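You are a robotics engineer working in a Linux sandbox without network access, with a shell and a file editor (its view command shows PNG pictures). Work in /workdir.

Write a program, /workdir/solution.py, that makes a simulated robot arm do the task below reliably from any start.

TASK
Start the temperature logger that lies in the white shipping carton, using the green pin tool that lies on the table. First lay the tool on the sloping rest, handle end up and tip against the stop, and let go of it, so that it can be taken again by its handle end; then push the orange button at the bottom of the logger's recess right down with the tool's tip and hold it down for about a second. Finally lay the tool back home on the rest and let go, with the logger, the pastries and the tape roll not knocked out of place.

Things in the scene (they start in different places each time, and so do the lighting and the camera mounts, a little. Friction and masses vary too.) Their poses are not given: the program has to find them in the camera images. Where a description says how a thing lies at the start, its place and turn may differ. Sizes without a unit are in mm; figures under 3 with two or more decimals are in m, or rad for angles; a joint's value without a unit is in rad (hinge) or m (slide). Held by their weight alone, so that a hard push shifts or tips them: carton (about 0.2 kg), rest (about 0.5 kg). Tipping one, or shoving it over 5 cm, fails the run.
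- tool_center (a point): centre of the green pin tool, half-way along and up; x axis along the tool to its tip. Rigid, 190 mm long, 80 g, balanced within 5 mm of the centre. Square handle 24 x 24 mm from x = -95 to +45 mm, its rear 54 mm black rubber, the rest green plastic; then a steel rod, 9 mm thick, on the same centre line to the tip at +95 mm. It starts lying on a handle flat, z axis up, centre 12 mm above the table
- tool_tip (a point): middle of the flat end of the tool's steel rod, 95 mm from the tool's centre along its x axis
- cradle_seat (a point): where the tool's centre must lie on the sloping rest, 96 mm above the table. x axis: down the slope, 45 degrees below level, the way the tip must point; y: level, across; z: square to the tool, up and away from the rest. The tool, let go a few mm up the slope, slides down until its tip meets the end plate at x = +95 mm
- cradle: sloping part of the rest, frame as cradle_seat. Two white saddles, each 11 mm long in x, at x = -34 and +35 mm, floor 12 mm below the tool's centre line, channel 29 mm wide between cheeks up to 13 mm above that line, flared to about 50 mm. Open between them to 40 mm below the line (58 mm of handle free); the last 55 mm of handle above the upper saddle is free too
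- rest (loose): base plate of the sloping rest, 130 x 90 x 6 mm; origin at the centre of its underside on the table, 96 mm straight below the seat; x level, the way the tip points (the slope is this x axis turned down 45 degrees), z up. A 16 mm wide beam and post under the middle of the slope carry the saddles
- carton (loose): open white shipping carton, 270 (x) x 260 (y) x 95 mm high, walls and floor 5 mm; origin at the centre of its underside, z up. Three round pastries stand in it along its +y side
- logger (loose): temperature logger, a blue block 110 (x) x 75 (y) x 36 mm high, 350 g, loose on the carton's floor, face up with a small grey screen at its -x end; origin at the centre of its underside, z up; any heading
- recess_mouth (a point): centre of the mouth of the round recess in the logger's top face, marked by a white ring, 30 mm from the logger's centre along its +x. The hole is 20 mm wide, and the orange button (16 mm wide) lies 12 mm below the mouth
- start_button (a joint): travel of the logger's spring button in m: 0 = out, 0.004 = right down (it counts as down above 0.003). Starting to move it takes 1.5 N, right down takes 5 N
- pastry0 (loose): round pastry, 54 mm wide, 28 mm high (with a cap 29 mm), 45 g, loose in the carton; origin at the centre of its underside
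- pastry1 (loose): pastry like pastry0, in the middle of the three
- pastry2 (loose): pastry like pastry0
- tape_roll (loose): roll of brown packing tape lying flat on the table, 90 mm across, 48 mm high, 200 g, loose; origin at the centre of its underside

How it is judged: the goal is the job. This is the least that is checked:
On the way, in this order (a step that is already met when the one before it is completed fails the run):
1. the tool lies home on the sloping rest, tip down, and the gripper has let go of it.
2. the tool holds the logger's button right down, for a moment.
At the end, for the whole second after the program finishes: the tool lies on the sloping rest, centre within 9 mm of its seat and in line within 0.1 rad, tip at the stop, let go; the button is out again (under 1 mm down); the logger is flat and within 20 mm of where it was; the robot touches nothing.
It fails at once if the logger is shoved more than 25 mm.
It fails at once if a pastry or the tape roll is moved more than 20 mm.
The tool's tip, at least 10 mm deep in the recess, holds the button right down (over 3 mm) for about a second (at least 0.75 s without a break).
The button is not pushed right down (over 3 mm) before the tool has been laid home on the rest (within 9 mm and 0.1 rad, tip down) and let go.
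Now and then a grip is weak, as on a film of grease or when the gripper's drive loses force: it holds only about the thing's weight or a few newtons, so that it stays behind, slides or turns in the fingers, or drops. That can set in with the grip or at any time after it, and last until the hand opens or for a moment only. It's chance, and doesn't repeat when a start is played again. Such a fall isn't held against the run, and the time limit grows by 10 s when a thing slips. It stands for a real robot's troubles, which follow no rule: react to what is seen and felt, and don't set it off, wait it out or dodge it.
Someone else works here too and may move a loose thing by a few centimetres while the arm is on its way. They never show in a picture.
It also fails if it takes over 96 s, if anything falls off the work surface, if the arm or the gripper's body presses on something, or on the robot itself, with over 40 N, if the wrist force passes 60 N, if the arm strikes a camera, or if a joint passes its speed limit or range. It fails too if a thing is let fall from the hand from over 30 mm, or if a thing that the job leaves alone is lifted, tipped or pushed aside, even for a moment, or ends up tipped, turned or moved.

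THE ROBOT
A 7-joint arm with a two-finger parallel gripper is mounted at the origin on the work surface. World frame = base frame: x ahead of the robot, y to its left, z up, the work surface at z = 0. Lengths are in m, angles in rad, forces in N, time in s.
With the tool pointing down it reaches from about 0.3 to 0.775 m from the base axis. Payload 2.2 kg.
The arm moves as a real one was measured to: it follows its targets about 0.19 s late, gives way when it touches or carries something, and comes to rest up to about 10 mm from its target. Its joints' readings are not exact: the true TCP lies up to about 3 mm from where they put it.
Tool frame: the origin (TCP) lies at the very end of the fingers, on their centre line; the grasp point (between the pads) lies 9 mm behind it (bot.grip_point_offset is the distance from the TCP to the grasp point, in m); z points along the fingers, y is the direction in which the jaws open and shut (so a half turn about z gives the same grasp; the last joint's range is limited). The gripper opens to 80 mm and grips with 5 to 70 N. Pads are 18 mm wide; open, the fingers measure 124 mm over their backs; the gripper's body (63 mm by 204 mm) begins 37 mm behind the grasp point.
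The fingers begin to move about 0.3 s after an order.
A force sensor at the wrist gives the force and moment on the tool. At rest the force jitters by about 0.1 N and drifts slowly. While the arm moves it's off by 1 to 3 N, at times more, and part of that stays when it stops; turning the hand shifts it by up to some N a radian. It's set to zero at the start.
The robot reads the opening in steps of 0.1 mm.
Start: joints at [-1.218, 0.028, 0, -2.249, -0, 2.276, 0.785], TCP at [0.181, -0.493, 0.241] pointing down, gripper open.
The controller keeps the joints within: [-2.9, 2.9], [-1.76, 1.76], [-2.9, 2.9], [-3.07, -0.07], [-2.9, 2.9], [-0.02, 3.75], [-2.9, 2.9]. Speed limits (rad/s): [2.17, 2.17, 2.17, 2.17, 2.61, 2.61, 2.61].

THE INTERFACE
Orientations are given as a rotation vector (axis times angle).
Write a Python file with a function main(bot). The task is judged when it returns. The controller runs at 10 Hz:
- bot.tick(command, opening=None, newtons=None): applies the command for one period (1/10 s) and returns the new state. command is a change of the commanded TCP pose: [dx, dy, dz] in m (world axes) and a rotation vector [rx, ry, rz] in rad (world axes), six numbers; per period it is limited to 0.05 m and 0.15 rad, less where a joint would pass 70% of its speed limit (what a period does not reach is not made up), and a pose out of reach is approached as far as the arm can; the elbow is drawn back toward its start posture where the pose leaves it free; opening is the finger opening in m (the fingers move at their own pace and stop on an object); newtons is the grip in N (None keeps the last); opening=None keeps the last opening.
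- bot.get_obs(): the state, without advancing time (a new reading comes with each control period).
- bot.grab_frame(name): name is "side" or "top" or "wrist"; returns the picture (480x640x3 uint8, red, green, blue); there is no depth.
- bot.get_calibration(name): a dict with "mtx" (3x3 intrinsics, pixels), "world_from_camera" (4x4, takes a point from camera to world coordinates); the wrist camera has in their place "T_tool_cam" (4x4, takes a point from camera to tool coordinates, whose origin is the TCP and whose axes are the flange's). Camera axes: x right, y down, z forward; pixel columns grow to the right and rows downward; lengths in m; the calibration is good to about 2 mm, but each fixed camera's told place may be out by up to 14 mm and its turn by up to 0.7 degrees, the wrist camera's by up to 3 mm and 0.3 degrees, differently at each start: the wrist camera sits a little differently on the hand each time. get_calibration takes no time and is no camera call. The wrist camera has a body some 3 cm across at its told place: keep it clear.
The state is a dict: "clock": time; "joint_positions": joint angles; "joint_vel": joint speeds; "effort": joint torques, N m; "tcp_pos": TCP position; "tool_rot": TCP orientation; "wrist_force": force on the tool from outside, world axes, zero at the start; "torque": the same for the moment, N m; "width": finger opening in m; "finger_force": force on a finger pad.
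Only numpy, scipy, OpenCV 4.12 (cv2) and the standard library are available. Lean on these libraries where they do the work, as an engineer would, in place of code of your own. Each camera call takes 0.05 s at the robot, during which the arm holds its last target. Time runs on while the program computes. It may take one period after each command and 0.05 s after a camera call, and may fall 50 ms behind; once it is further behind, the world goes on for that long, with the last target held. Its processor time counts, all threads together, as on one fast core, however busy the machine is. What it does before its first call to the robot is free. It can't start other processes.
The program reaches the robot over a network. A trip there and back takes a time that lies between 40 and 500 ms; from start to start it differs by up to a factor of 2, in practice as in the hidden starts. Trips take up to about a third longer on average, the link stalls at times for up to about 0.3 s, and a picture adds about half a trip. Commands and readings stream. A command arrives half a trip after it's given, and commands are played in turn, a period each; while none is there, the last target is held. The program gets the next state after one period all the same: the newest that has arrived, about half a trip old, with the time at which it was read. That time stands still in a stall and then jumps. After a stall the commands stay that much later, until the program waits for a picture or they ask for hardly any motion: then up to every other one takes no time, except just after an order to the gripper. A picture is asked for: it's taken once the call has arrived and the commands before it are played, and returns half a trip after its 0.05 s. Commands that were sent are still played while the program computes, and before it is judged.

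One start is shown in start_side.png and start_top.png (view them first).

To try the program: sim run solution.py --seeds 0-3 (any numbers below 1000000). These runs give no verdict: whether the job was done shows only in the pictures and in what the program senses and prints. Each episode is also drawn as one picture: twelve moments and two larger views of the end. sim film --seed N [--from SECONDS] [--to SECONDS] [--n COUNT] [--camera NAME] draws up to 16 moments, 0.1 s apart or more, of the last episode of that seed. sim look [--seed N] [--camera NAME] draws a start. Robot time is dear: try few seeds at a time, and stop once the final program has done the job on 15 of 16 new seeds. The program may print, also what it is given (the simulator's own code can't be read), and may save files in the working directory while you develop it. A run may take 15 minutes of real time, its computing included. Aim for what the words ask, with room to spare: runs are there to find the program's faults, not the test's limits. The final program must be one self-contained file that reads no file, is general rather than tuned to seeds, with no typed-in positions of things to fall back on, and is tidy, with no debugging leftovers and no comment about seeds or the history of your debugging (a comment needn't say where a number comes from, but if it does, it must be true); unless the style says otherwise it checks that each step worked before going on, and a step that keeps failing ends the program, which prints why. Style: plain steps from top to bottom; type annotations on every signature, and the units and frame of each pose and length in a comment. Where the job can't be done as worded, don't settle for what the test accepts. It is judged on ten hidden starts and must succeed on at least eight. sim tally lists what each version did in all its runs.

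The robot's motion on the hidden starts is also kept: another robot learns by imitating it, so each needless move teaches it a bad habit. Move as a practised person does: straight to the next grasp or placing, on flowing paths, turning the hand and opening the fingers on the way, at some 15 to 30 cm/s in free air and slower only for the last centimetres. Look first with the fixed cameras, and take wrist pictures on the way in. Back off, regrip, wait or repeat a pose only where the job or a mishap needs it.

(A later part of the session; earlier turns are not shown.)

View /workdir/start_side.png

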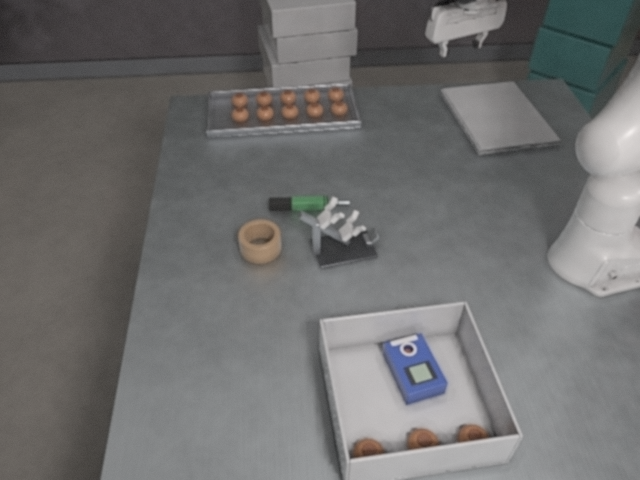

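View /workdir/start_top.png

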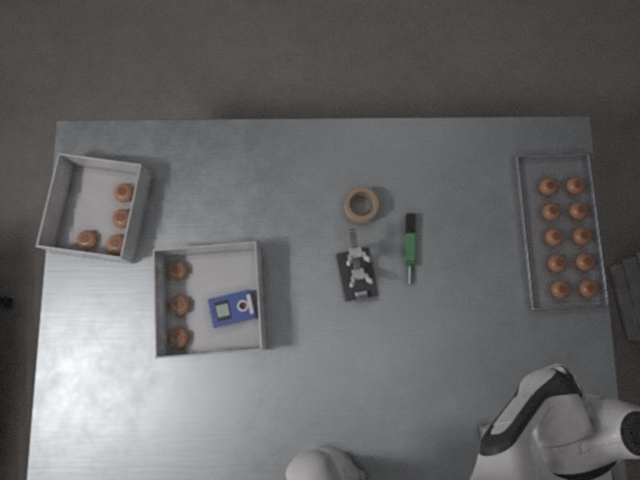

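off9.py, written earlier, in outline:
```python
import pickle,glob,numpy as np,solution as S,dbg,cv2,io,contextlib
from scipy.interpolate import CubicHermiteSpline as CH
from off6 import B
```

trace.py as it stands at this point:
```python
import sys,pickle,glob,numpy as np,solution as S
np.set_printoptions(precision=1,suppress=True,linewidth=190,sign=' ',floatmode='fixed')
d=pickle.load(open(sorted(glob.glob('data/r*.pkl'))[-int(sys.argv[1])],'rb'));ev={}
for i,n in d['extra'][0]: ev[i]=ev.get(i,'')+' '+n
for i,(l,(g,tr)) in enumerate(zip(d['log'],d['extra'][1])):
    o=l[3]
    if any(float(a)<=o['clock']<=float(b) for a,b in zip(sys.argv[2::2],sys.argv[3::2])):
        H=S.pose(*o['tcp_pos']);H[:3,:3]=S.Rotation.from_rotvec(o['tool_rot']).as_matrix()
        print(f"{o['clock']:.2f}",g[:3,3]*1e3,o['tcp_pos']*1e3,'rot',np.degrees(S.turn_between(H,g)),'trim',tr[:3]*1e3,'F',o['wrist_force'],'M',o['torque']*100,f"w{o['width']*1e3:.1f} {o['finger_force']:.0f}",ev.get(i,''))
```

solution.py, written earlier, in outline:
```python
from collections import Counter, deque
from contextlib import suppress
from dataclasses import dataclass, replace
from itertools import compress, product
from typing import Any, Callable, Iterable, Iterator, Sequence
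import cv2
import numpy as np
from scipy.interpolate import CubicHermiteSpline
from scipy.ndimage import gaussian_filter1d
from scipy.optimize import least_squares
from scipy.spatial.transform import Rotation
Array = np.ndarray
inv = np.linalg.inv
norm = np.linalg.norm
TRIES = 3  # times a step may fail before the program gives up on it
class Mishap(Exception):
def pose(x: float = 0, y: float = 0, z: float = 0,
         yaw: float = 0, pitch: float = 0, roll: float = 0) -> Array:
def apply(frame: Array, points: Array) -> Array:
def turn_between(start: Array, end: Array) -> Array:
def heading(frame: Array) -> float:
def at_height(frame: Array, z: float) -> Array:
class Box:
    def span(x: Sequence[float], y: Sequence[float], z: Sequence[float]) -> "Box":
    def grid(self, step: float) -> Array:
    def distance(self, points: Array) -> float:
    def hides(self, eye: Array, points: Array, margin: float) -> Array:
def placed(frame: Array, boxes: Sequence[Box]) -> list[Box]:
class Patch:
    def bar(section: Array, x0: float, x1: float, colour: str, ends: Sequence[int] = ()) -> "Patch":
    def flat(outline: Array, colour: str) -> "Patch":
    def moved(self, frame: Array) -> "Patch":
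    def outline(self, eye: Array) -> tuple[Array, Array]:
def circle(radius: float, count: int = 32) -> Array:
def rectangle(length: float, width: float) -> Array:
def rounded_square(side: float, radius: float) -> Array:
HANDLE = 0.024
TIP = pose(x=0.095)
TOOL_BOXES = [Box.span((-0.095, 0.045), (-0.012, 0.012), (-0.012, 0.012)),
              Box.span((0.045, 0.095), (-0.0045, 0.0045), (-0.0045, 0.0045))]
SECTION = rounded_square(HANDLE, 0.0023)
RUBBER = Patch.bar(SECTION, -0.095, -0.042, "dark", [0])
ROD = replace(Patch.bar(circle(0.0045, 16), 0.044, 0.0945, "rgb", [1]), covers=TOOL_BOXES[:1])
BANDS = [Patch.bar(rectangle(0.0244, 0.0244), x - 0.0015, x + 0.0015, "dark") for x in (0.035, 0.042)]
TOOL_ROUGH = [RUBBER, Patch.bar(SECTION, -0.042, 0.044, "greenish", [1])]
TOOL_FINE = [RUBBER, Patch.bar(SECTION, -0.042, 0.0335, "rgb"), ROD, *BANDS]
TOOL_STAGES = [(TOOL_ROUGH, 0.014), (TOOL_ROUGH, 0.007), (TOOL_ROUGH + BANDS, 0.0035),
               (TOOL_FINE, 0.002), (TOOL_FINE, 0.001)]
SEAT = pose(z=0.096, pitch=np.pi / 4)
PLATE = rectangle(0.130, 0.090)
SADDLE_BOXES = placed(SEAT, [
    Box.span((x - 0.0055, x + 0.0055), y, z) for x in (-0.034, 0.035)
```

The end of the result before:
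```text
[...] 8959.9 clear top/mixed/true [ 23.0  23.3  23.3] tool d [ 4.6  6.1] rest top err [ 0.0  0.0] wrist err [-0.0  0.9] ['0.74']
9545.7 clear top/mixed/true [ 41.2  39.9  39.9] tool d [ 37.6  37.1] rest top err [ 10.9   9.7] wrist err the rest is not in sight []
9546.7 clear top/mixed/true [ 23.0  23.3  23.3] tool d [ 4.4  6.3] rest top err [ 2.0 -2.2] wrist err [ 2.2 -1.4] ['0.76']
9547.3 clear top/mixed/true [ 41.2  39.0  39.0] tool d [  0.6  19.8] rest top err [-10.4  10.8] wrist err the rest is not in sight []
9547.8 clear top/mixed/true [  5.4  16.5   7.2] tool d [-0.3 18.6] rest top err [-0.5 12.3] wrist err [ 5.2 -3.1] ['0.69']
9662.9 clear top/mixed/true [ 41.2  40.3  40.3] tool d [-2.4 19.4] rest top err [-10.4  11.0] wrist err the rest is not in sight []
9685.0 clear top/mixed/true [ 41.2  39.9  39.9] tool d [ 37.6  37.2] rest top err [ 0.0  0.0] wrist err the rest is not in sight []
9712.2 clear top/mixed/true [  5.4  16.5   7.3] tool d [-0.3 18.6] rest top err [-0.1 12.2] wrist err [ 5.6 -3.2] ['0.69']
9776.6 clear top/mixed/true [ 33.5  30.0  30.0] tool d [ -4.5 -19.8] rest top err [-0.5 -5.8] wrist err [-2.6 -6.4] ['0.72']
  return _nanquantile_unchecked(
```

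```bash
cd /workdir && sim tally | tail -7; cat > off16.py <<'E'
import pickle,glob,numpy as np,solution as S
from off9 import view
from solution import *
d=pickle.load(open('data/r1799219547.8.pkl','rb'));P=d['pics'];c=d['cal']['top']
class A:look_fixed=staticmethod(lambda n:S.View.of(P[0][1],c['mtx'],c['world_from_camera']))
scene=S.survey(A);arm,v=view(d,P[1]);seat=scene.rest@SEAT
print(scene.tool[:2,3],np.degrees(heading(scene.tool)),scene.rest[:2,3],np.degrees(heading(scene.rest)))
for along, angles, extra_cost in [(MIDDLE, (45,52, 60, 70, 80, 90), 0), (END, (30, 45, 60, 75, 90), 3)]:
    for ah, degrees in product((True, False), angles):
        option = grip(arm, along, 0.005, np.radians(degrees), ah);gap = clearance(scene, scene.tool @ option)
        print(along,ah,degrees,round(gap*1e3,1),round(extra_cost + 2 * (not ah) + abs(degrees - 62) / 20 + 300 * max(0, 0.02 - gap),1),[int(reachable(h)) for h in [seat @ pose(x=HOVER[0], z=HOVER[1]) @ option, seat @ option,scene.tool @ option, scene.tool @ option @ STAND_OFF]])
E
python off16.py
```

```text
version 6, dev.py: 4 runs, on seeds 4-5,7-8; peak wrist force 22 N, highest fall 3 mm, largest shift of a thing to be left alone 11 mm
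version 7, dev.py: 4 runs, on seeds 7,12-14; peak wrist force 11 N, highest fall 2 mm, largest shift of a thing to be left alone 20 mm
version 8, inj_a.py: 1 runs, on seeds 12; peak wrist force 8 N, highest fall 1 mm, largest shift of a thing to be left alone 0 mm
version 9, inj_b.py: 1 runs, on seeds 13; peak wrist force 9 N, highest fall 105 mm, largest shift of a thing to be left alone 9 mm
version 10, inj_c.py: 1 runs, on seeds 14; peak wrist force 9 N, highest fall 133 mm, largest shift of a thing to be left alone 5 mm
version 11, inj_a.py: 1 runs, on seeds 8; peak wrist force 9 N, highest fall 1 mm, largest shift of a thing to be left alone 12 mm
The program as it stands hasn't run.
[ 0.454 -0.268] -164.60977288513956 [ 0.41  -0.135] 180.0
0.008 True 45 5.6 5.2 [1, 1, 1, 1]
0.008 True 52 5.4 4.9 [1, 1, 1, 1]
0.008 True 60 -0.0 6.1 [1, 0, 1, 1]
0.008 True 70 -0.1 6.4 [0, 1, 1, 1]
0.008 True 80 0.6 6.7 [0, 0, 1, 0]
0.008 True 90 1.2 7.1 [0, 0, 0, 0]
0.008 False 45 -8.3 11.3 [1, 1, 1, 1]
0.008 False 52 5.4 6.9 [1, 1, 1, 1]
0.008 False 60 -0.0 8.1 [1, 1, 1, 1]
0.008 False 70 -0.1 8.4 [1, 1, 1, 1]
0.008 False 80 0.6 8.7 [1, 0, 1, 1]
0.008 False 90 1.2 9.1 [0, 0, 1, 1]
-0.07 True 30 8.3 8.1 [1, 1, 1, 0]
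-0.07 True 45 14.4 5.5 [1, 1, 1, 1]
-0.07 True 60 6.1 7.3 [1, 0, 1, 1]
-0.07 True 75 4.0 8.4 [0, 1, 1, 1]
-0.07 True 90 3.5 9.3 [0, 0, 1, 0]
-0.07 False 30 -37.9 24.0 [1, 1, 1, 0]
-0.07 False 45 -8.3 14.3 [1, 1, 1, 1]
-0.07 False 60 6.1 9.3 [1, 1, 1, 1]
-0.07 False 75 4.0 10.4 [1, 1, 1, 1]
-0.07 False 90 3.5 11.3 [0, 0, 1, 1]
```

```bash
cd /workdir && cat o.txt ob.txt oa.txt | grep -e 'seed .*ran' -e 'fit rest' -e 'fit ring' -e '^    [0-9]' | cut -c1-75; ls data/r*.pkl | tail -8
```

```bash
cd /workdir && python trace.py 7 11.5 19.5 30.5 34 | cut -c1-175
```

```text
seed 7: ran (34.65 s, 0.86 s of it while the program computed)
    0.0 pick_up
    7.5 carry_to_rest
    10.0 lay_on_rest
       fit rest pos [ 392.7 -167.7   -1.9] ypr [165.8  -0.2   0. ] d [-5.9 
    10.3 lower_into_saddles
    13.4 back_off
       fit rest pos [ 395.4 -171.    -1.7] ypr [165.3  -0.2   0.3] d [-2.2 
    15.2 take_by_handle_end
    18.1 carry_to_logger
       fit ring pos [442.7 239.5  40.4] ypr [-0.  0. -0.] d [ 0.6  1.9 -0.6
    22.3 press_button
       fit ring pos [442.  240.2  40.2] ypr [ 0.  0. -0.] d [-0.3  2.1 -0.8
    25.7 carry_to_rest
    29.0 lay_on_rest
       fit rest pos [ 395.2 -175.2   -0.3] ypr [165.3  -0.    0.6] d [ 0.2 
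    29.4 lower_into_saddles
    32.0 back_off
       fit rest pos [ 395.  -174.3   -1.8] ypr [165.2  -0.2   0.6] d [-3.5 
seed 12: ran (36.31 s, 0.88 s of it while the program computed)
    0.0 pick_up
    6.1 carry_to_rest
    8.6 lay_on_rest
       fit rest pos [ 645.  -175.7   -0. ] ypr [-170.5   -0.3   -0.1] d [ 3
    9.0 lower_into_saddles
    12.2 back_off
       fit rest pos [ 643.  -181.8    1.2] ypr [-170.7   -0.3    0.9] d [-1
    16.2 take_by_handle_end
    19.2 carry_to_logger
       fit ring pos [464.9 152.   40.2] ypr [ 0.  0. -0.] d [-1.3  0.6 -0.8
    23.4 press_button
       fit ring pos [464.9 153.1  40.4] ypr [ 0.  0. -0.] d [-0.4 -0.1 -0.6
    26.8 carry_to_rest
    30.0 lay_on_rest
       fit rest pos [ 643.6 -185.7    0.7] ypr [-172.4   -0.1    0.7] d [-0
    30.6 lower_into_saddles
    33.6 back_off
       fit rest pos [ 643.3 -185.1    0.7] ypr [-172.4   -0.4    0.9] d [-3
seed 13: ran (34.28 s, 0.81 s of it while the program computed)
    0.0 pick_up
    7.0 carry_to_rest
    9.8 lay_on_rest
       fit rest pos [538.7 -99.7  -1. ] ypr [180.   -0.5   0. ] d [-4.7  1.
    10.3 lower_into_saddles
    13.3 back_off
       fit rest pos [ 538.8 -102.3    0.2] ypr [179.7  -0.5   0.7] d [ 0.6 
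    15.2 take_by_handle_end
    18.2 carry_to_logger
       fit ring pos [507.  126.1  40.3] ypr [ 0.  0. -0.] d [-0.8  1.  -0.7
    21.5 press_button
       fit ring pos [507.1 127.2  40.4] ypr [ 0.  0. -0.] d [-1.1  1.3 -0.6
    25.5 carry_to_rest
    28.3 lay_on_rest
       fit rest pos [ 539.2 -103.7    1. ] ypr [179.8  -0.2   0.7] d [-0.5 
    28.8 lower_into_saddles
    31.5 back_off
       fit rest pos [ 538.5 -103.2    0.1] ypr [179.6  -0.5   0.8] d [0.9 0
seed 14: ran (36.76 s, 0.92 s of it while the program computed)
    0.0 pick_up
    7.6 carry_to_rest
    9.9 lay_on_rest
       fit rest pos [ 506.1 -108.3    0.3] ypr [-165.3   -0.    -0. ] d [-3
       fit rest pos [ 409.4 -146.7   -1.6] ypr [176.4  -0.4   0.4] d [-3.3 
    11.8 lower_into_saddles
    15.3 back_off
       fit rest pos [ 410.6 -149.7   -1. ] ypr [176.2  -0.5   0.3] d [-0.9 
    17.0 take_by_handle_end
    20.0 carry_to_logger
       fit ring pos [534.1 120.7  40.4] ypr [ 0.  0. -0.] d [ 0.   1.6 -0.6
    24.0 press_button
       fit ring pos [534.1 122.1  40.3] ypr [-0.  0. -0.] d [-0.9  0.3 -0.7
    27.5 carry_to_rest
    30.5 lay_on_rest
       fit rest pos [ 410.8 -153.     0.3] ypr [175.7  -0.2   0.7] d [-4.2 
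    31.0 lower_into_saddles
    34.0 back_off
       fit rest pos [ 410.5 -151.6   -1.3] ypr [175.3  -0.5   0.6] d [ 0.7 
seed 13: ran (42.6 s, 0.98 s of it while the program computed)
    0.0 pick_up
    7.0 carry_to_rest
    8.8 recover
    10.6 find_tool
    11.0 pick_up
    15.6 carry_to_rest
    18.1 lay_on_rest
       fit rest pos [538.6 -99.4  -1.2] ypr [-180.    -0.4    0. ] d [-2.6 
    18.6 lower_into_saddles
    21.8 back_off
       fit rest pos [ 541.  -104.2   -2.2] ypr [179.3  -0.5   0.6] d [ 0.1 
    23.9 take_by_handle_end
    26.8 carry_to_logger
       fit ring pos [507.  126.2  40.2] ypr [-0.  0. -0.] d [-1.5 -0.  -0.8
    30.4 press_button
       fit ring pos [507.4 127.5  40.5] ypr [-0.  0. -0.] d [-1.   0.8 -0.5
    33.8 carry_to_rest
    36.6 lay_on_rest
       fit rest pos [ 539.8 -105.2    0.8] ypr [179.   -0.2   0.7] d [-0.8 
    37.1 lower_into_saddles
    39.8 back_off
       fit rest pos [ 539.7 -105.1    0.2] ypr [178.9  -0.4   0.8] d [-1.6 
seed 8: ran (59.43 s, 1.32 s of it while the program computed)
    0.0 pick_up
    6.6 carry_to_rest
    9.0 lay_on_rest
       fit rest pos [665.5 -88.9  -1.7] ypr [172.5  -0.   -0.2] d [-2.4 -0.
    9.4 lower_into_saddles
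    12.6 back_off
       fit rest pos [663.7 -92.1  -0.9] ypr [172.2  -0.2   0.7] d [-0.4  0.
    14.4 take_by_handle_end
    17.4 carry_to_logger
    20.2 recover
    20.2 put_down
    28.7 find_tool
    29.3 pick_up
    33.1 carry_to_rest
    35.6 lay_on_rest
       fit rest pos [665.6 -88.7  -1.6] ypr [172.4  -0.1  -0.1] d [-4.2  2.
    36.0 lower_into_saddles
    38.4 back_off
       fit rest pos [665.  -92.   -1.5] ypr [171.9  -0.2   0.8] d [-1.4  1.
    40.3 take_by_handle_end
    43.3 carry_to_logger
       fit ring pos [522.9 162.5  40.9] ypr [0. 0. 0.] d [ 1.9  0.3 -0.1] [
    47.0 press_button
       fit ring pos [522.1 163.1  40.5] ypr [-0.  0. -0.] d [ 1.7 -0.7 -0.5
    50.6 carry_to_rest
    53.6 lay_on_rest
       fit rest pos [665.  -93.1  -0.4] ypr [172.    0.    0.7] d [-2.5  2.
    54.1 lower_into_saddles
    56.5 back_off
       fit rest pos [664.7 -93.1  -1.4] ypr [172.   -0.2   0.8] d [-2.   2.
data/r1799219545.7.pkl
data/r1799219546.7.pkl
data/r1799219547.3.pkl
data/r1799219547.8.pkl
data/r1799219662.9.pkl
data/r1799219685.0.pkl
data/r1799219712.2.pkl
data/r1799219776.6.pkl
```

```text
11.64 [ 386.2 -163.7  101.7] [ 379.0 -160.3  114.4] rot [-0.0  0.7 -0.3] trim [ 4.0 -3.0  5.8] F [ 0.1 -0.0  0.0] M [-1.9 34.2 -0.4] w23.7 50 
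11.73 [ 387.7 -164.0   99.3] [ 381.0 -161.2  112.5] rot [-0.2  0.7 -0.2] trim [ 3.5 -3.2  5.5] F [-0.3 -1.0 -0.6] M [-1.4 35.0  0.5] w23.7 50 
11.84 [ 388.7 -164.3   96.5] [ 382.4 -161.8  111.3] rot [-0.3  0.6 -0.2] trim [ 3.0 -3.3  5.1] F [-0.3 -0.5 -0.9] M [  0.2  36.9   0.1] w23.7 50 
11.93 [ 389.2 -164.4   93.1] [ 383.7 -162.5  110.6] rot [-0.2  0.6 -0.2] trim [ 2.6 -3.4  4.3] F [ 0.2 -0.4 -0.5] M [ 0.4 35.3 -0.2] w23.7 50 
12.04 [ 389.4 -164.5   89.7] [ 385.1 -163.9  109.2] rot [-0.2  0.5 -0.1] trim [ 2.4 -3.5  3.2] F [-0.1  0.1 -1.0] M [  0.5  34.5   1.0] w23.7 50 
12.14 [ 389.3 -164.5   87.0] [ 385.8 -165.3  107.0] rot [-0.1  0.4 -0.0] trim [ 2.3 -3.3  1.9] F [-0.3 -0.0 -0.4] M [  0.1  33.3   0.4] w23.7 50 
12.24 [ 389.3 -164.5   85.7] [ 386.2 -166.1  103.9] rot [-0.0  0.2  0.1] trim [ 2.4 -2.9  0.6] F [ 0.3  0.8 -0.1] M [ 14.1  28.5   6.2] w23.7 50 
12.34 [ 389.3 -164.5   85.3] [ 386.6 -165.9  100.3] rot [ 0.1  0.1  0.1] trim [ 2.7 -2.4 -0.5] F [-0.2  0.5 -0.1] M [ 18.1  28.7   2.1] w23.7 49 
12.44 [ 389.3 -164.5   85.3] [ 386.6 -165.6   96.1] rot [ 0.1 -0.0  0.2] trim [ 3.3 -2.0 -1.4] F [-1.0 -0.4 -0.8] M [  2.0  34.0   0.3] w23.7 50 
12.54 [ 389.3 -164.5   85.3] [ 386.3 -165.6   91.8] rot [ 0.1 -0.2  0.2] trim [ 3.9 -1.8 -2.1] F [-0.5 -0.5 -1.1] M [ 4.3 34.6 -0.1] w23.7 49 
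12.64 [ 389.3 -164.5   85.3] [ 386.7 -165.8   89.4] rot [ 0.2 -0.1  0.2] trim [ 4.6 -1.5 -2.6] F [-1.0  0.4  1.6] M [  3.8  32.3   0.7] w23.7 49 
12.74 [ 386.7 -165.8   89.4] [ 387.2 -165.8   88.6] rot [ 0.1  0.0  0.0] trim [ 5.3 -1.2 -3.2] F [-1.6  0.4  3.1] M [  6.1  35.1   0.6] w23.7 49 
12.84 [ 386.7 -165.8   89.4] [ 387.9 -165.6   88.4] rot [ 0.1  0.0  0.0] trim [ 5.3 -1.2 -3.2] F [-1.7  0.3  2.8] M [ 0.7 37.6 -2.0] w23.7 49  open
12.94 [ 386.7 -165.8   89.4] [ 388.5 -165.6   88.3] rot [ 0.1  0.1  0.0] trim [ 5.3 -1.2 -3.2] F [-2.1  0.0  3.1] M [ 0.4 34.9 -1.5] w23.7 49 
13.04 [ 386.7 -165.8   89.4] [ 388.8 -165.6   88.3] rot [ 0.1  0.1  0.0] trim [ 5.3 -1.2 -3.2] F [-1.7  0.6  2.5] M [ 14.6  33.9   2.9] w23.7 49 
13.14 [ 386.7 -165.8   89.4] [ 388.8 -165.6   88.2] rot [ 0.1  0.1  0.0] trim [ 5.3 -1.2 -3.2] F [-1.8  0.6  2.6] M [  9.9  33.7   3.0] w23.7 49 
13.24 [ 386.7 -165.8   89.4] [ 388.8 -165.6   88.2] rot [ 0.1  0.1  0.0] trim [ 5.3 -1.2 -3.2] F [-1.7  0.5  3.1] M [ 10.9  33.2   1.9] w23.7 49 
13.34 [ 386.7 -165.8   89.4] [ 388.8 -165.6   88.1] rot [ 0.1  0.1  0.0] trim [ 5.3 -1.2 -3.2] F [-0.1 -0.4  0.2] M [  1.6  30.4   1.0] w28.5 0 
13.43 [ 386.7 -165.8   89.4] [ 388.7 -165.6   87.9] rot [ 0.1  0.1  0.0] trim [ 5.3 -1.2 -3.2] F [-0.2 -0.5  0.2] M [  2.7  32.0   0.2] w37.0 0 
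13.54 [ 385.9 -165.6   90.2] [ 388.6 -165.6   87.9] rot [ 0.1  0.0  0.0] trim [ 5.3 -1.2 -3.2] F [-0.3 -0.4  0.1] M [  0.8  31.3   0.3] w47.8 0  back_off
13.64 [ 383.2 -164.9   93.0] [ 388.6 -165.6   87.8] rot [ 0.1  0.0  0.0] trim [ 4.8 -1.2 -2.8] F [-0.3 -0.0  0.1] M [ 1.1 31.4 -0.6] w57.2 0 
13.74 [ 378.6 -163.8   98.5] [ 388.6 -165.6   87.8] rot [ 0.2  0.2  0.0] trim [ 4.4 -1.3 -2.4] F [-0.2 -0.2  0.2] M [ 0.2 30.6 -0.2] w59.6 0 
13.83 [ 374.5 -162.7  105.9] [ 388.6 -165.5   87.8] rot [ 0.4  1.0  0.0] trim [ 3.9 -1.4 -2.1] F [-0.2 -0.3  0.3] M [  1.7  32.4   0.2] w59.9 0 
13.93 [ 373.7 -162.5  114.2] [ 388.6 -165.5   87.8] rot [ 0.9  3.0  0.1] trim [ 3.4 -1.4 -1.7] F [-0.2 -0.3  0.1] M [ 1.6 30.7 -0.1] w60.1 0 
14.04 [ 377.2 -163.5  122.4] [ 388.8 -165.2   88.1] rot [ 1.6  6.1  0.2] trim [ 3.0 -1.5 -1.3] F [-0.5 -0.7 -0.4] M [ 0.8 31.7 -0.5] w60.1 0 
14.14 [ 383.5 -165.1  130.6] [ 388.5 -164.5   89.9] rot [ 2.5  9.9  0.6] trim [ 2.3 -1.6 -0.8] F [-0.5 -0.4  0.1] M [-0.5 27.0  0.2] w60.1 0 
14.24 [ 390.6 -167.0  138.8] [ 385.4 -163.2   93.6] rot [  3.0  12.9   0.6] trim [ 1.3 -1.6 -0.2] F [-1.1 -0.5  0.1] M [-2.5 28.2 -0.4] w60.1 0 
14.34 [ 397.7 -168.8  147.0] [ 381.9 -161.0  100.1] rot [  3.1  14.8   0.3] trim [ 0.1 -1.7  0.6] F [-1.1 -0.6 -1.0] M [-1.1 29.5  1.9] w60.1 0 
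14.44 [ 404.1 -170.5  154.4] [ 381.7 -160.2  110.0] rot [  2.9  15.5   0.2] trim [-0.7 -2.0  1.5] F [-1.2  0.1 -1.4] M [-2.6 20.4  1.3] w60.1 0 
14.54 [ 408.8 -171.7  159.9] [ 384.7 -161.3  122.3] rot [  2.7  14.6   0.1] trim [-1.3 -2.3  2.4] F [-0.4 -0.2 -1.2] M [-6.6  8.5  1.0] w60.1 0 
14.63 [ 411.2 -172.4  162.6] [ 388.9 -163.4  133.9] rot [  2.2  12.6   0.0] trim [-1.5 -2.6  2.9] F [-0.6  0.1 -1.2] M [-10.6  -1.7   0.2] w60.1 0 
14.73 [ 411.9 -172.6  163.4] [ 393.6 -165.8  146.9] rot [ 1.6  9.6 -0.0] trim [-1.6 -2.9  3.2] F [-1.2 -0.3  0.0] M [-13.8 -12.7   0.2] w60.1 0 
14.84 [ 411.9 -172.6  163.4] [ 398.8 -167.9  159.6] rot [ 1.0  6.4 -0.1] trim [-1.4 -3.2  2.9] F [ 1.2 -0.3  0.5] M [-14.4 -18.6   0.5] w60.1 0  look
14.93 [ 411.9 -172.6  163.4] [ 403.3 -169.4  166.8] rot [ 0.6  4.5 -0.1] trim [-0.8 -3.6  1.8] F [-0.4  0.1  3.0] M [-15.0 -27.5   0.2] w60.1 0 
15.43 [ 412.7 -172.8  162.8] [ 410.5 -173.1  164.1] rot [ 0.1  2.2  0.1] trim [ 0.1 -4.0 -0.4] F [-0.3 -0.2 -0.1] M [-16.7 -32.3   1.7] w60.1 0  take_by_handle_end
15.53 [ 415.2 -173.8  160.4] [ 410.6 -173.2  163.7] rot [ 0.0  2.2  0.1] trim [ 0.4 -3.9 -0.6] F [-0.8 -0.4 -0.1] M [-16.4 -31.0  -0.4] w60.1 0 
15.62 [ 420.1 -175.5  156.0] [ 411.0 -173.5  163.3] rot [-0.0  2.1  0.2] trim [ 0.7 -3.7 -0.6] F [-1.1 -0.6 -0.2] M [-17.1 -30.1   1.0] w60.1 0 
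15.73 [ 426.0 -177.6  150.5] [ 412.6 -174.0  161.8] rot [-0.0  1.8  0.3] trim [ 1.0 -3.5 -0.6] F [-0.1 -1.0 -0.5] M [-15.1 -30.0   0.6] w60.1 0 
15.82 [ 431.3 -179.4  145.6] [ 415.5 -174.7  159.7] rot [-0.1  1.5  0.3] trim [ 1.1 -3.2 -0.5] F [-0.3 -0.7 -0.2] M [-14.8 -31.4   1.0] w60.1 0 
15.93 [ 435.0 -180.6  141.9] [ 420.5 -176.0  155.8] rot [-0.0  1.0  0.2] trim [ 1.2 -3.1 -0.5] F [-1.3 -0.0  0.3] M [-15.1 -33.9   1.3] w60.1 0 
16.03 [ 437.6 -181.3  139.3] [ 425.9 -177.3  151.1] rot [-0.0  0.6  0.1] trim [ 1.1 -3.0 -0.5] F [-1.1  0.0  1.2] M [-14.9 -37.1   0.9] w60.1 0 
16.13 [ 439.2 -181.7  137.6] [ 430.8 -178.5  146.0] rot [-0.1  0.1  0.1] trim [ 1.1 -3.0 -0.5] F [ 0.2  0.0 -0.3] M [-15.0 -40.5   0.1] w60.1 0 
16.23 [ 440.0 -181.9  136.8] [ 434.5 -179.5  141.8] rot [-0.2 -0.2  0.1] trim [ 1.0 -3.1 -0.5] F [-0.4 -0.7 -1.0] M [-16.6 -42.1  -0.1] w60.1 0 
16.33 [ 440.2 -182.0  136.5] [ 437.5 -180.5  138.1] rot [-0.3 -0.4  0.1] trim [ 1.1 -3.4 -0.4] F [-0.5 -0.8 -0.8] M [-16.7 -42.1  -0.2] w60.1 0 
16.43 [ 440.2 -182.0  136.5] [ 439.3 -181.2  136.0] rot [-0.4 -0.5  0.1] trim [ 1.2 -3.6 -0.3] F [-0.0 -0.6 -0.1] M [-16.8 -41.9   1.2] w60.1 0  close_on
16.52 [ 440.2 -182.0  136.5] [ 440.2 -181.8  135.2] rot [-0.3 -0.6  0.1] trim [ 1.3 -3.7 -0.1] F [ 0.3 -0.3  0.0] M [-16.9 -42.4  -0.1] w60.1 0 
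16.63 [ 440.2 -182.0  136.5] [ 440.7 -182.2  135.1] rot [-0.3 -0.6  0.1] trim [ 1.3 -3.8  0.3] F [-0.3 -0.3  0.1] M [-16.7 -39.0   1.4] w60.1 0 
16.73 [ 440.2 -182.0  136.5] [ 441.0 -182.5  135.3] rot [-0.2 -0.5  0.1] trim [ 1.2 -3.7  0.6] F [-0.2 -0.3 -0.1] M [-14.9 -41.3   0.6] w58.9 0 
16.83 [ 440.2 -182.0  136.5] [ 441.1 -182.6  135.4] rot [-0.1 -0.6  0.1] trim [ 1.0 -3.6  0.9] F [ 0.0 -0.2 -0.1] M [-15.9 -41.1   0.6] w50.8 0 
16.93 [ 440.2 -182.0  136.5] [ 441.1 -182.6  135.4] rot [-0.1 -0.6  0.1] trim [ 0.8 -3.4  1.1] F [-0.2 -0.3 -0.2] M [-16.3 -41.1   0.3] w41.0 0 
17.03 [ 440.2 -182.0  136.5] [ 441.0 -182.7  135.3] rot [-0.0 -0.6  0.0] trim [ 0.8 -3.4  1.1] F [-0.2 -0.4 -0.0] M [-15.5 -40.7  -0.3] w31.0 0 
17.13 [ 440.2 -182.0  136.5] [ 441.2 -182.4  135.4] rot [ 0.0 -0.6 -0.0] trim [ 0.8 -3.4  1.1] F [-0.5 -0.3  0.3] M [-22.6 -32.5   5.1] w23.6 50 
17.23 [ 440.2 -182.0  136.5] [ 441.2 -182.5  135.4] rot [ 0.1 -0.6 -0.0] trim [ 0.8 -3.4  1.1] F [-0.2 -0.1  0.4] M [ -3.2 -38.8  -3.5] w23.5 50 
17.32 [ 439.4 -181.7  137.7] [ 441.2 -182.5  135.4] rot [ 0.1 -0.7 -0.0] trim [ 0.8 -3.4  1.1] F [-0.1  0.1  0.7] M [ -2.8 -34.8  -5.6] w23.5 50 
17.43 [ 436.4 -181.0  141.8] [ 441.2 -182.5  135.3] rot [ 0.1 -0.7 -0.1] trim [ 0.7 -3.3  1.3] F [-0.5  0.1  1.1] M [  3.4 -32.1  -8.9] w23.5 50 
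17.53 [ 430.6 -179.5  149.8] [ 441.3 -182.6  135.4] rot [ 0.2 -0.7 -0.1] trim [ 0.6 -3.1  1.5] F [-0.4  0.5 -0.3] M [  3.8 -39.9  -8.9] w23.5 50 
17.62 [ 423.5 -177.6  159.6] [ 441.4 -182.8  135.8] rot [ 0.2 -0.6 -0.1] trim [ 0.4 -2.9  1.6] F [ 0.1  0.2 -1.3] M [  1.8 -51.3  -8.5] w23.5 50 
17.73 [ 417.7 -176.1  167.6] [ 440.7 -183.2  138.8] rot [ 0.4 -0.6 -0.0] trim [ 0.3 -2.7  1.7] F [ 0.8  0.2 -1.5] M [  1.3 -63.4  -9.6] w23.5 50 
17.82 [ 414.8 -175.4  171.7] [ 438.0 -183.1  144.0] rot [ 0.5 -0.6  0.1] trim [-0.0 -2.3  1.4] F [ 0.9  0.2 -2.6] M [  4.1 -62.3  -7.7] w23.5 50 
17.93 [ 413.9 -175.1  172.9] [ 432.8 -182.5  153.3] rot [ 0.7 -0.6  0.2] trim [-0.3 -1.8  1.1] F [ 0.6  0.2 -0.7] M [-13.8 -45.9  -0.4] w23.5 50 
18.24 [ 413.9 -175.1  175.3] [ 421.2 -180.5  169.8] rot [ 1.3 -0.0  0.4] trim [-0.7 -1.3  0.7] F [-0.4 -0.3  0.1] M [-13.2 -41.9   1.0] w23.5 50  look measure_grip carry_to_lo
18.34 [ 413.9 -175.1  183.8] [ 420.0 -179.9  169.8] rot [ 1.3 -0.1  0.3] trim [-1.6 -0.1  0.2] F [-0.5 -0.1 -0.4] M [-13.2 -44.0   0.3] w23.5 50 
18.43 [ 413.9 -175.1  200.3] [ 419.5 -179.6  170.1] rot [ 1.3 -0.1  0.3] trim [-2.8  1.1  0.7] F [-0.2 -0.5 -0.4] M [-16.0 -49.5   1.4] w23.5 50 
18.54 [ 413.9 -175.1  222.8] [ 417.9 -178.7  173.6] rot [ 1.1 -0.4  0.3] trim [-4.2  2.4  1.4] F [-0.1  0.0 -1.2] M [-16.3 -51.3   0.9] w23.5 50 
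18.64 [ 413.9 -173.6  246.0] [ 415.3 -177.3  183.8] rot [ 0.7 -0.9  0.5] trim [-5.1  3.3  1.4] F [ 0.6 -0.0 -2.6] M [-15.8 -50.3   0.1] w23.5 50 
18.74 [ 414.1 -167.8  264.3] [ 414.0 -176.4  202.3] rot [ 0.3 -1.7  1.1] trim [-5.2  3.8  1.4] F [-0.4 -1.0 -2.5] M [-17.1 -49.7   0.8] w23.5 50 
18.84 [ 414.5 -155.4  275.2] [ 413.9 -174.9  225.3] rot [-0.1 -2.7  2.2] trim [-5.2  3.9  1.4] F [ 2.1  0.2  2.2] M [-19.6 -46.6   1.7] w23.5 50 
18.93 [ 415.1 -137.4  279.5] [ 414.6 -171.7  245.8] rot [-0.5 -3.9  3.7] trim [-5.2  3.9  1.4] F [-0.5 -0.3  2.7] M [-22.7 -40.9   1.7] w23.5 50 
19.03 [ 415.7 -116.3  280.4] [ 416.7 -164.2  263.6] rot [-0.8 -4.8  5.1] trim [-5.2  4.0  1.4] F [ 0.6 -0.8 -0.2] M [-24.6 -35.6   3.7] w23.5 50 
19.14 [416.4 -94.5 280.6] [ 419.4 -148.8  276.0] rot [-1.1 -5.7  5.8] trim [-5.4  4.3  1.3] F [ 2.9 -3.0 -0.6] M [-25.4 -39.6   2.3] w23.5 50 
19.24 [417.1 -72.8 280.7] [ 420.6 -127.8  280.7] rot [-1.2 -6.8  6.0] trim [-5.8  4.6  0.9] F [ 0.5 -1.4  0.3] M [-16.3 -32.0   1.6] w23.5 50 
19.33 [417.8 -51.0 280.9] [ 422.3 -106.1  281.1] rot [-1.1 -7.4  6.2] trim [-6.2  4.7  0.6] F [ 0.7 -1.5 -0.9] M [-11.7 -29.6   0.2] w23.5 50 
19.43 [418.4 -29.3 281.0] [423.2 -83.9 279.9] rot [-0.9 -7.8  6.2] trim [-6.5  4.6  0.4] F [-1.4 -1.2 -1.3] M [ -7.8 -25.3   1.1] w23.5 50 
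30.55 [ 439.0 -182.5  157.7] [ 427.9 -177.9  162.7] rot [-0.2  0.2  0.0] trim [ 0.2 -2.5  3.3] F [-0.1 -0.1 -1.0] M [-16.1 -43.5  -0.4] w23.5 50 
30.67 [ 440.6 -183.0  155.6] [ 430.1 -178.9  160.5] rot [-0.2  0.1  0.0] trim [ 1.2 -3.2  4.1] F [-0.2 -0.0 -0.7] M [-16.5 -41.9  -0.5] w23.5 50 
30.76 [ 442.0 -183.3  153.3] [ 432.5 -179.9  159.5] rot [-0.1  0.1  0.0] trim [ 2.1 -3.7  5.0] F [-0.7 -0.4 -0.6] M [-16.0 -41.9   0.0] w23.5 50 
30.86 [ 443.0 -183.6  150.4] [ 435.3 -181.1  158.7] rot [-0.1  0.1 -0.0] trim [ 2.7 -4.1  5.6] F [-0.1 -1.1 -0.1] M [-17.1 -43.5   0.8] w23.5 50 
30.97 [ 443.4 -183.8  147.1] [ 438.0 -182.3  157.5] rot [-0.0  0.1 -0.0] trim [ 3.1 -4.3  6.0] F [-0.2 -0.7 -1.1] M [-17.5 -44.3   0.2] w23.5 50 
31.06 [ 443.5 -183.8  143.8] [ 439.8 -183.0  155.9] rot [-0.0  0.0 -0.0] trim [ 3.2 -4.4  6.1] F [ 0.4 -0.6 -0.5] M [-16.5 -43.6   0.5] w23.5 50 
31.16 [ 443.5 -183.9  141.2] [ 441.2 -183.6  153.5] rot [-0.0 -0.0 -0.0] trim [ 3.2 -4.3  6.1] F [ 0.2 -0.3 -0.2] M [-17.7 -45.2   0.4] w23.5 50 
31.26 [ 443.5 -183.9  139.9] [ 442.0 -184.0  150.4] rot [-0.0 -0.1 -0.1] trim [ 3.3 -4.2  6.1] F [-0.5 -0.5 -0.4] M [-17.3 -44.4   0.6] w23.5 50 
31.37 [ 443.5 -183.9  139.6] [ 442.2 -184.1  146.9] rot [-0.0 -0.1 -0.1] trim [ 3.4 -4.1  6.1] F [-0.3 -0.4 -0.4] M [-17.9 -43.1   1.0] w23.5 50 
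31.47 [ 443.5 -183.9  139.6] [ 442.3 -184.0  144.4] rot [-0.1 -0.2 -0.1] trim [ 3.6 -4.0  6.1] F [ 0.1 -0.3 -1.0] M [-16.2 -44.4   0.7] w23.5 50 
31.57 [ 443.5 -183.9  139.6] [ 442.5 -183.9  143.1] rot [-0.1 -0.2 -0.1] trim [ 4.0 -3.9  6.1] F [-0.3 -0.4 -0.8] M [-17.1 -43.3   0.3] w23.5 50 
31.67 [ 443.5 -183.9  139.6] [ 442.8 -183.8  142.8] rot [-0.2 -0.2 -0.1] trim [ 4.2 -3.9  6.1] F [-0.4 -0.4 -0.6] M [-16.6 -43.5   0.7] w23.5 50  open
31.77 [ 443.5 -183.9  139.6] [ 443.3 -183.7  143.0] rot [-0.2 -0.1 -0.1] trim [ 4.2 -3.9  6.1] F [-0.3 -0.5 -0.4] M [-16.7 -42.6   1.0] w23.5 50 
31.86 [ 443.5 -183.9  139.6] [ 443.7 -183.7  143.1] rot [-0.3 -0.0 -0.1] trim [ 4.2 -3.9  6.1] F [-0.4 -0.3 -0.6] M [-16.8 -43.2  -0.1] w23.5 50 
31.97 [ 443.5 -183.9  139.6] [ 444.0 -183.6  143.2] rot [-0.3  0.0 -0.1] trim [ 4.2 -3.9  6.1] F [-0.3 -0.5 -0.0] M [-16.3 -34.1   0.9] w24.7 0 
32.05 [ 443.5 -183.9  139.6] [ 444.2 -183.6  143.3] rot [-0.3  0.0 -0.1] trim [ 4.2 -3.9  6.1] F [-0.4 -0.3  0.1] M [-15.6 -36.5   0.4] w31.2 0 
32.17 [ 442.7 -183.7  140.4] [ 444.5 -183.6  143.5] rot [-0.4  0.1 -0.1] trim [ 4.2 -3.9  6.1] F [-0.5 -0.1  0.1] M [-16.3 -36.4   0.3] w42.5 0  back_off
32.26 [ 440.0 -182.9  143.2] [ 444.7 -183.5  143.5] rot [-0.4  0.1 -0.1] trim [ 4.0 -4.0  5.2] F [-0.3 -0.3  0.2] M [-16.1 -35.7   1.0] w51.6 0 
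32.37 [ 434.4 -181.4  148.9] [ 444.7 -183.5  143.4] rot [-0.5  0.1 -0.1] trim [ 3.7 -4.1  4.2] F [-0.5 -0.1  0.3] M [-15.9 -36.0   0.2] w58.9 0 
32.47 [ 425.6 -179.3  157.3] [ 444.6 -183.6  143.4] rot [-0.5  0.2 -0.2] trim [ 3.2 -4.1  3.5] F [-0.2  0.2  0.1] M [-15.8 -35.8  -0.2] w59.9 0 
32.57 [ 415.5 -176.9  166.4] [ 444.3 -183.9  143.9] rot [-0.5  0.3 -0.3] trim [ 2.7 -4.1  2.9] F [-0.4  0.0 -0.7] M [-17.5 -41.0   0.3] w59.9 0 
32.67 [ 407.0 -175.0  173.8] [ 441.8 -183.7  146.4] rot [-0.6  0.5 -0.4] trim [ 2.1 -4.0  2.3] F [ 0.1 -0.5  0.6] M [-17.2 -41.2   0.4] w60.1 0 
32.77 [ 402.1 -174.0  177.9] [ 436.1 -182.6  151.6] rot [-0.6  0.8 -0.4] trim [ 1.6 -3.8  1.8] F [-0.0 -0.6 -1.0] M [-18.3 -40.8   0.8] w60.1 0 
32.87 [ 400.6 -173.7  179.1] [ 428.1 -181.0  158.7] rot [-0.7  1.0 -0.4] trim [ 1.3 -3.7  1.4] F [-0.5 -0.2 -0.3] M [-16.6 -33.6   0.3] w60.1 0 
32.96 [ 400.6 -173.7  179.1] [ 421.1 -179.4  165.2] rot [-0.7  1.1 -0.4] trim [ 1.1 -3.5  1.1] F [-0.7  0.2  0.1] M [-17.5 -29.9   1.3] w60.1 0  look
33.07 [ 400.6 -173.7  179.1] [ 415.3 -177.8  170.6] rot [-0.6  1.3 -0.4] trim [ 0.8 -3.3  0.8] F [-0.7 -0.2  1.0] M [-16.1 -28.7   1.8] w60.1 0
```

```bash
cd /workdir && python trace.py 7 23.3 27.2 | cut -c1-175; sim film --seed 7 --from 24 --to 27.2 --n 12 --camera wrist
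```

```text
23.32 [ 445.4  243.4  204.1] [ 449.1  245.5  213.6] rot [ 0.1 -0.0  0.1] trim [ 4.6  0.7  1.2] F [-0.4 -0.5 -1.4] M [-43.1  71.2   0.6] w23.5 50 
23.43 [ 445.3  243.5  200.8] [ 449.7  245.6  210.9] rot [ 0.1  0.1  0.2] trim [ 3.9  0.1  1.3] F [-0.2 -0.2 -0.6] M [-42.4  71.6  -0.3] w23.5 50 
23.52 [ 445.3  243.5  197.1] [ 450.0  245.0  207.8] rot [ 0.1  0.1  0.2] trim [ 2.9 -0.4  1.3] F [-0.1  0.0 -0.8] M [-41.3  73.1   0.9] w23.5 50 
23.61 [ 445.3  243.5  193.4] [ 450.1  244.2  205.0] rot [ 0.2  0.2  0.2] trim [ 1.9 -0.8  1.4] F [ 0.4 -0.4 -0.3] M [-42.7  71.8  -1.1] w23.5 50 
23.73 [ 445.3  243.5  190.0] [ 449.4  243.5  201.0] rot [ 0.4  0.3  0.1] trim [ 0.7 -1.0  1.4] F [ 0.1 -0.2 -0.3] M [-40.9  69.6  -0.1] w23.5 50 
23.82 [ 445.3  243.5  187.6] [ 447.5  242.5  197.6] rot [ 0.5  0.4  0.1] trim [-0.3 -0.9  1.4] F [ 0.0 -0.0 -0.9] M [-45.9  69.0  -2.7] w23.5 50 
23.93 [ 445.3  243.5  186.3] [ 444.6  241.5  194.3] rot [ 0.5  0.4  0.2] trim [-0.9 -0.5  1.4] F [-0.7 -0.3 -1.2] M [-40.7  75.9  -0.1] w23.5 50 
24.02 [ 445.3  243.5  185.9] [ 443.2  239.5  191.5] rot [ 0.4  0.4  0.4] trim [-0.8  0.1  1.4] F [-1.0 -0.7 -0.7] M [-41.8  76.5   0.5] w23.5 50 
24.12 [ 445.3  243.5  182.9] [ 443.4  237.9  189.7] rot [ 0.2  0.3  0.7] trim [-0.4  1.1  1.4] F [-0.3 -0.6 -0.6] M [-30.8  71.0   1.0] w23.5 50 
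24.23 [ 445.3  243.5  179.9] [ 443.5  238.2  188.3] rot [ 0.1  0.2  0.6] trim [-0.4  1.1  1.4] F [ 0.1 -0.5 -0.2] M [-42.6  72.5   0.3] w23.5 50 
24.32 [ 445.3  243.5  177.0] [ 443.3  238.8  187.0] rot [ 0.0  0.2  0.5] trim [-0.4  1.1  1.4] F [-0.2 -0.2  0.4] M [-41.3  73.5   1.5] w23.5 50 
24.43 [ 445.3  243.5  174.3] [ 443.1  238.8  185.0] rot [-0.1  0.2  0.4] trim [-0.4  1.1  1.4] F [-0.3 -0.9 -0.3] M [-44.9  69.9  -1.4] w23.5 50 
24.52 [ 445.3  243.5  171.4] [ 443.6  238.7  183.5] rot [-0.3  0.4  0.5] trim [-0.4  1.1  1.4] F [-0.8 -1.6  2.1] M [-49.7  72.8  -2.2] w23.5 50 
24.61 [ 445.3  243.5  169.3] [ 443.8  238.7  182.5] rot [-0.4  0.4  0.5] trim [-0.4  1.1  1.4] F [-1.4 -1.4  2.7] M [-56.2  76.5  -3.6] w23.5 50 
24.73 [ 445.3  243.5  167.4] [ 444.0  238.7  181.0] rot [-0.6  0.5  0.6] trim [-0.4  1.1  1.4] F [-1.8 -2.1  4.1] M [-67.7  74.9  -6.2] w23.5 50 
24.82 [ 445.3  243.5  166.0] [ 444.7  238.9  180.6] rot [-0.7  0.7  0.6] trim [-0.4  1.1  1.4] F [-2.4 -2.2  6.9] M [-77.7  76.0  -8.9] w23.5 50 
24.93 [ 445.3  243.5  165.5] [ 445.0  239.4  180.5] rot [-0.8  0.8  0.5] trim [-0.4  1.1  1.4] F [-2.2 -3.1  8.1] M [-89.8  72.6 -12.6] w23.5 50 
25.02 [ 445.3  243.5  165.5] [ 445.0  239.9  180.5] rot [-0.8  0.9  0.4] trim [-0.4  1.1  1.4] F [-2.0 -3.1  7.6] M [-84.5  53.9 -13.7] w23.5 50 
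25.12 [ 445.3  243.5  165.4] [ 445.7  240.5  180.6] rot [-0.9  0.9  0.7] trim [-0.4  1.1  1.4] F [-2.2 -3.1  7.4] M [-87.5  57.6 -16.0] w23.5 50 
25.22 [ 445.3  243.5  165.1] [ 446.7  241.3  180.6] rot [-0.9  0.9  0.8] trim [-0.4  1.1  1.4] F [-2.0 -3.1  7.3] M [-83.7  62.6 -14.6] w23.5 50 
25.32 [ 445.3  243.5  164.9] [ 448.1  242.2  180.6] rot [-1.0  1.0  0.9] trim [-0.4  1.1  1.4] F [-2.1 -2.2  7.3] M [-70.3  71.3  -8.9] w23.5 50 
25.43 [ 445.3  243.5  164.6] [ 449.2  242.9  180.6] rot [-1.0  1.0  0.9] trim [-0.4  1.1  1.4] F [-2.3 -2.3  8.2] M [-67.5  75.7  -8.9] w23.5 50 
25.52 [ 445.3  243.5  164.6] [ 449.7  243.0  180.6] rot [-1.1  1.0  0.9] trim [-0.4  1.1  1.4] F [-2.6 -2.3  8.9] M [-63.4  77.2  -5.8] w23.5 50 
25.62 [ 445.3  243.5  164.9] [ 450.1  243.1  180.6] rot [-1.1  1.1  0.9] trim [-0.4  1.1  1.4] F [-2.9 -2.6  9.7] M [-66.7  77.1  -7.5] w23.5 50 
25.71 [ 450.1  243.1  180.6] [ 450.4  243.4  180.6] rot [-0.0  0.0 -0.0] trim [-0.4  1.1  1.4] F [-3.0 -3.0 10.3] M [-76.8  74.3 -10.8] w23.5 50 
25.82 [ 450.1  243.1  181.8] [ 451.2  243.9  180.8] rot [-0.0  0.0  0.0] trim [-0.4  1.1  1.4] F [-2.8 -1.6  5.3] M [-61.8  93.9  -2.0] w23.5 50  carry_to_rest
25.92 [ 450.1  243.1  185.8] [ 453.3  243.8  182.2] rot [-0.3  0.2  0.5] trim [-0.7  0.9  1.4] F [-1.8 -0.8  3.0] M [-42.5  96.3   2.0] w23.5 50 
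26.02 [ 450.1  243.1  195.0] [ 454.6  244.9  183.7] rot [-0.5  0.3  0.6] trim [-1.5  0.7  1.0] F [-0.7 -1.5  1.4] M [-80.2  74.5 -11.4] w23.5 50 
26.12 [ 450.1  243.1  210.3] [ 454.9  247.0  185.2] rot [-0.8  0.3  0.6] trim [-2.7  0.1  0.5] F [-0.4 -1.9 -0.3] M [-67.9  75.4  -7.2] w23.5 50 
26.23 [ 450.1  243.1  231.2] [ 455.6  249.6  188.6] rot [-1.3  0.4  0.6] trim [-3.9 -1.0  0.5] F [-0.9 -0.2 -1.9] M [-39.8  84.3   2.8] w23.5 50 
26.32 [ 450.0  242.0  254.3] [ 458.3  249.2  195.2] rot [-1.3  0.8  0.6] trim [-5.3 -2.9  0.5] F [-1.0  0.2 -1.0] M [-50.8  87.4   0.6] w23.5 50 
26.42 [ 449.6  237.2  274.6] [ 459.9  248.1  205.7] rot [-0.9  1.3  0.1] trim [-6.9 -4.2  0.5] F [-0.6  0.3 -1.6] M [-47.2  80.2  -0.5] w23.5 50 
26.52 [ 448.8  226.1  287.8] [ 459.5  245.4  225.3] rot [-0.8  2.1 -1.0] trim [-7.9 -4.8  0.5] F [ 1.7 -1.0 -2.5] M [-43.4  78.0  -0.1] w23.5 50 
26.62 [ 447.4  208.6  293.7] [ 457.4  240.4  247.0] rot [-1.1  3.3 -2.5] trim [-8.5 -5.0  0.5] F [ 0.7 -0.5  1.6] M [-37.9  70.8   2.1] w23.5 50 
26.71 [ 445.7  187.2  295.0] [ 454.4  233.8  263.7] rot [-1.7  4.7 -4.1] trim [-8.9 -5.0  0.5] F [-1.4  0.2  0.5] M [-30.3  71.5   3.8] w23.5 50 
26.82 [ 443.9  164.6  295.0] [ 450.6  218.0  280.5] rot [-1.9  5.4 -4.9] trim [-9.3 -5.0  0.5] F [-1.0  1.7  0.1] M [-26.4  67.5   4.2] w23.5 50 
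26.93 [ 442.1  142.0  295.0] [ 448.5  198.5  287.6] rot [-1.7  5.9 -5.4] trim [-9.4 -4.9  0.6] F [ 1.0 -0.8 -0.3] M [-26.5  64.4   2.2] w23.5 50 
27.02 [ 440.4  119.4  295.0] [ 446.4  175.8  289.4] rot [-1.4  6.1 -5.6] trim [-9.6 -4.8  0.8] F [-0.3 -0.7 -1.5] M [-26.7  60.1   0.5] w23.5 50 
27.12 [ 438.6   96.8  295.0] [ 444.4  154.0  288.9] rot [-1.1  6.4 -5.8] trim [-9.6 -4.8  1.0] F [ 0.8 -2.2 -0.1] M [-23.3  55.0  -0.5] w23.5 50 
picture: /workdir/pics/part_2_7.png
```

View /workdir/pics/part_2_7.png

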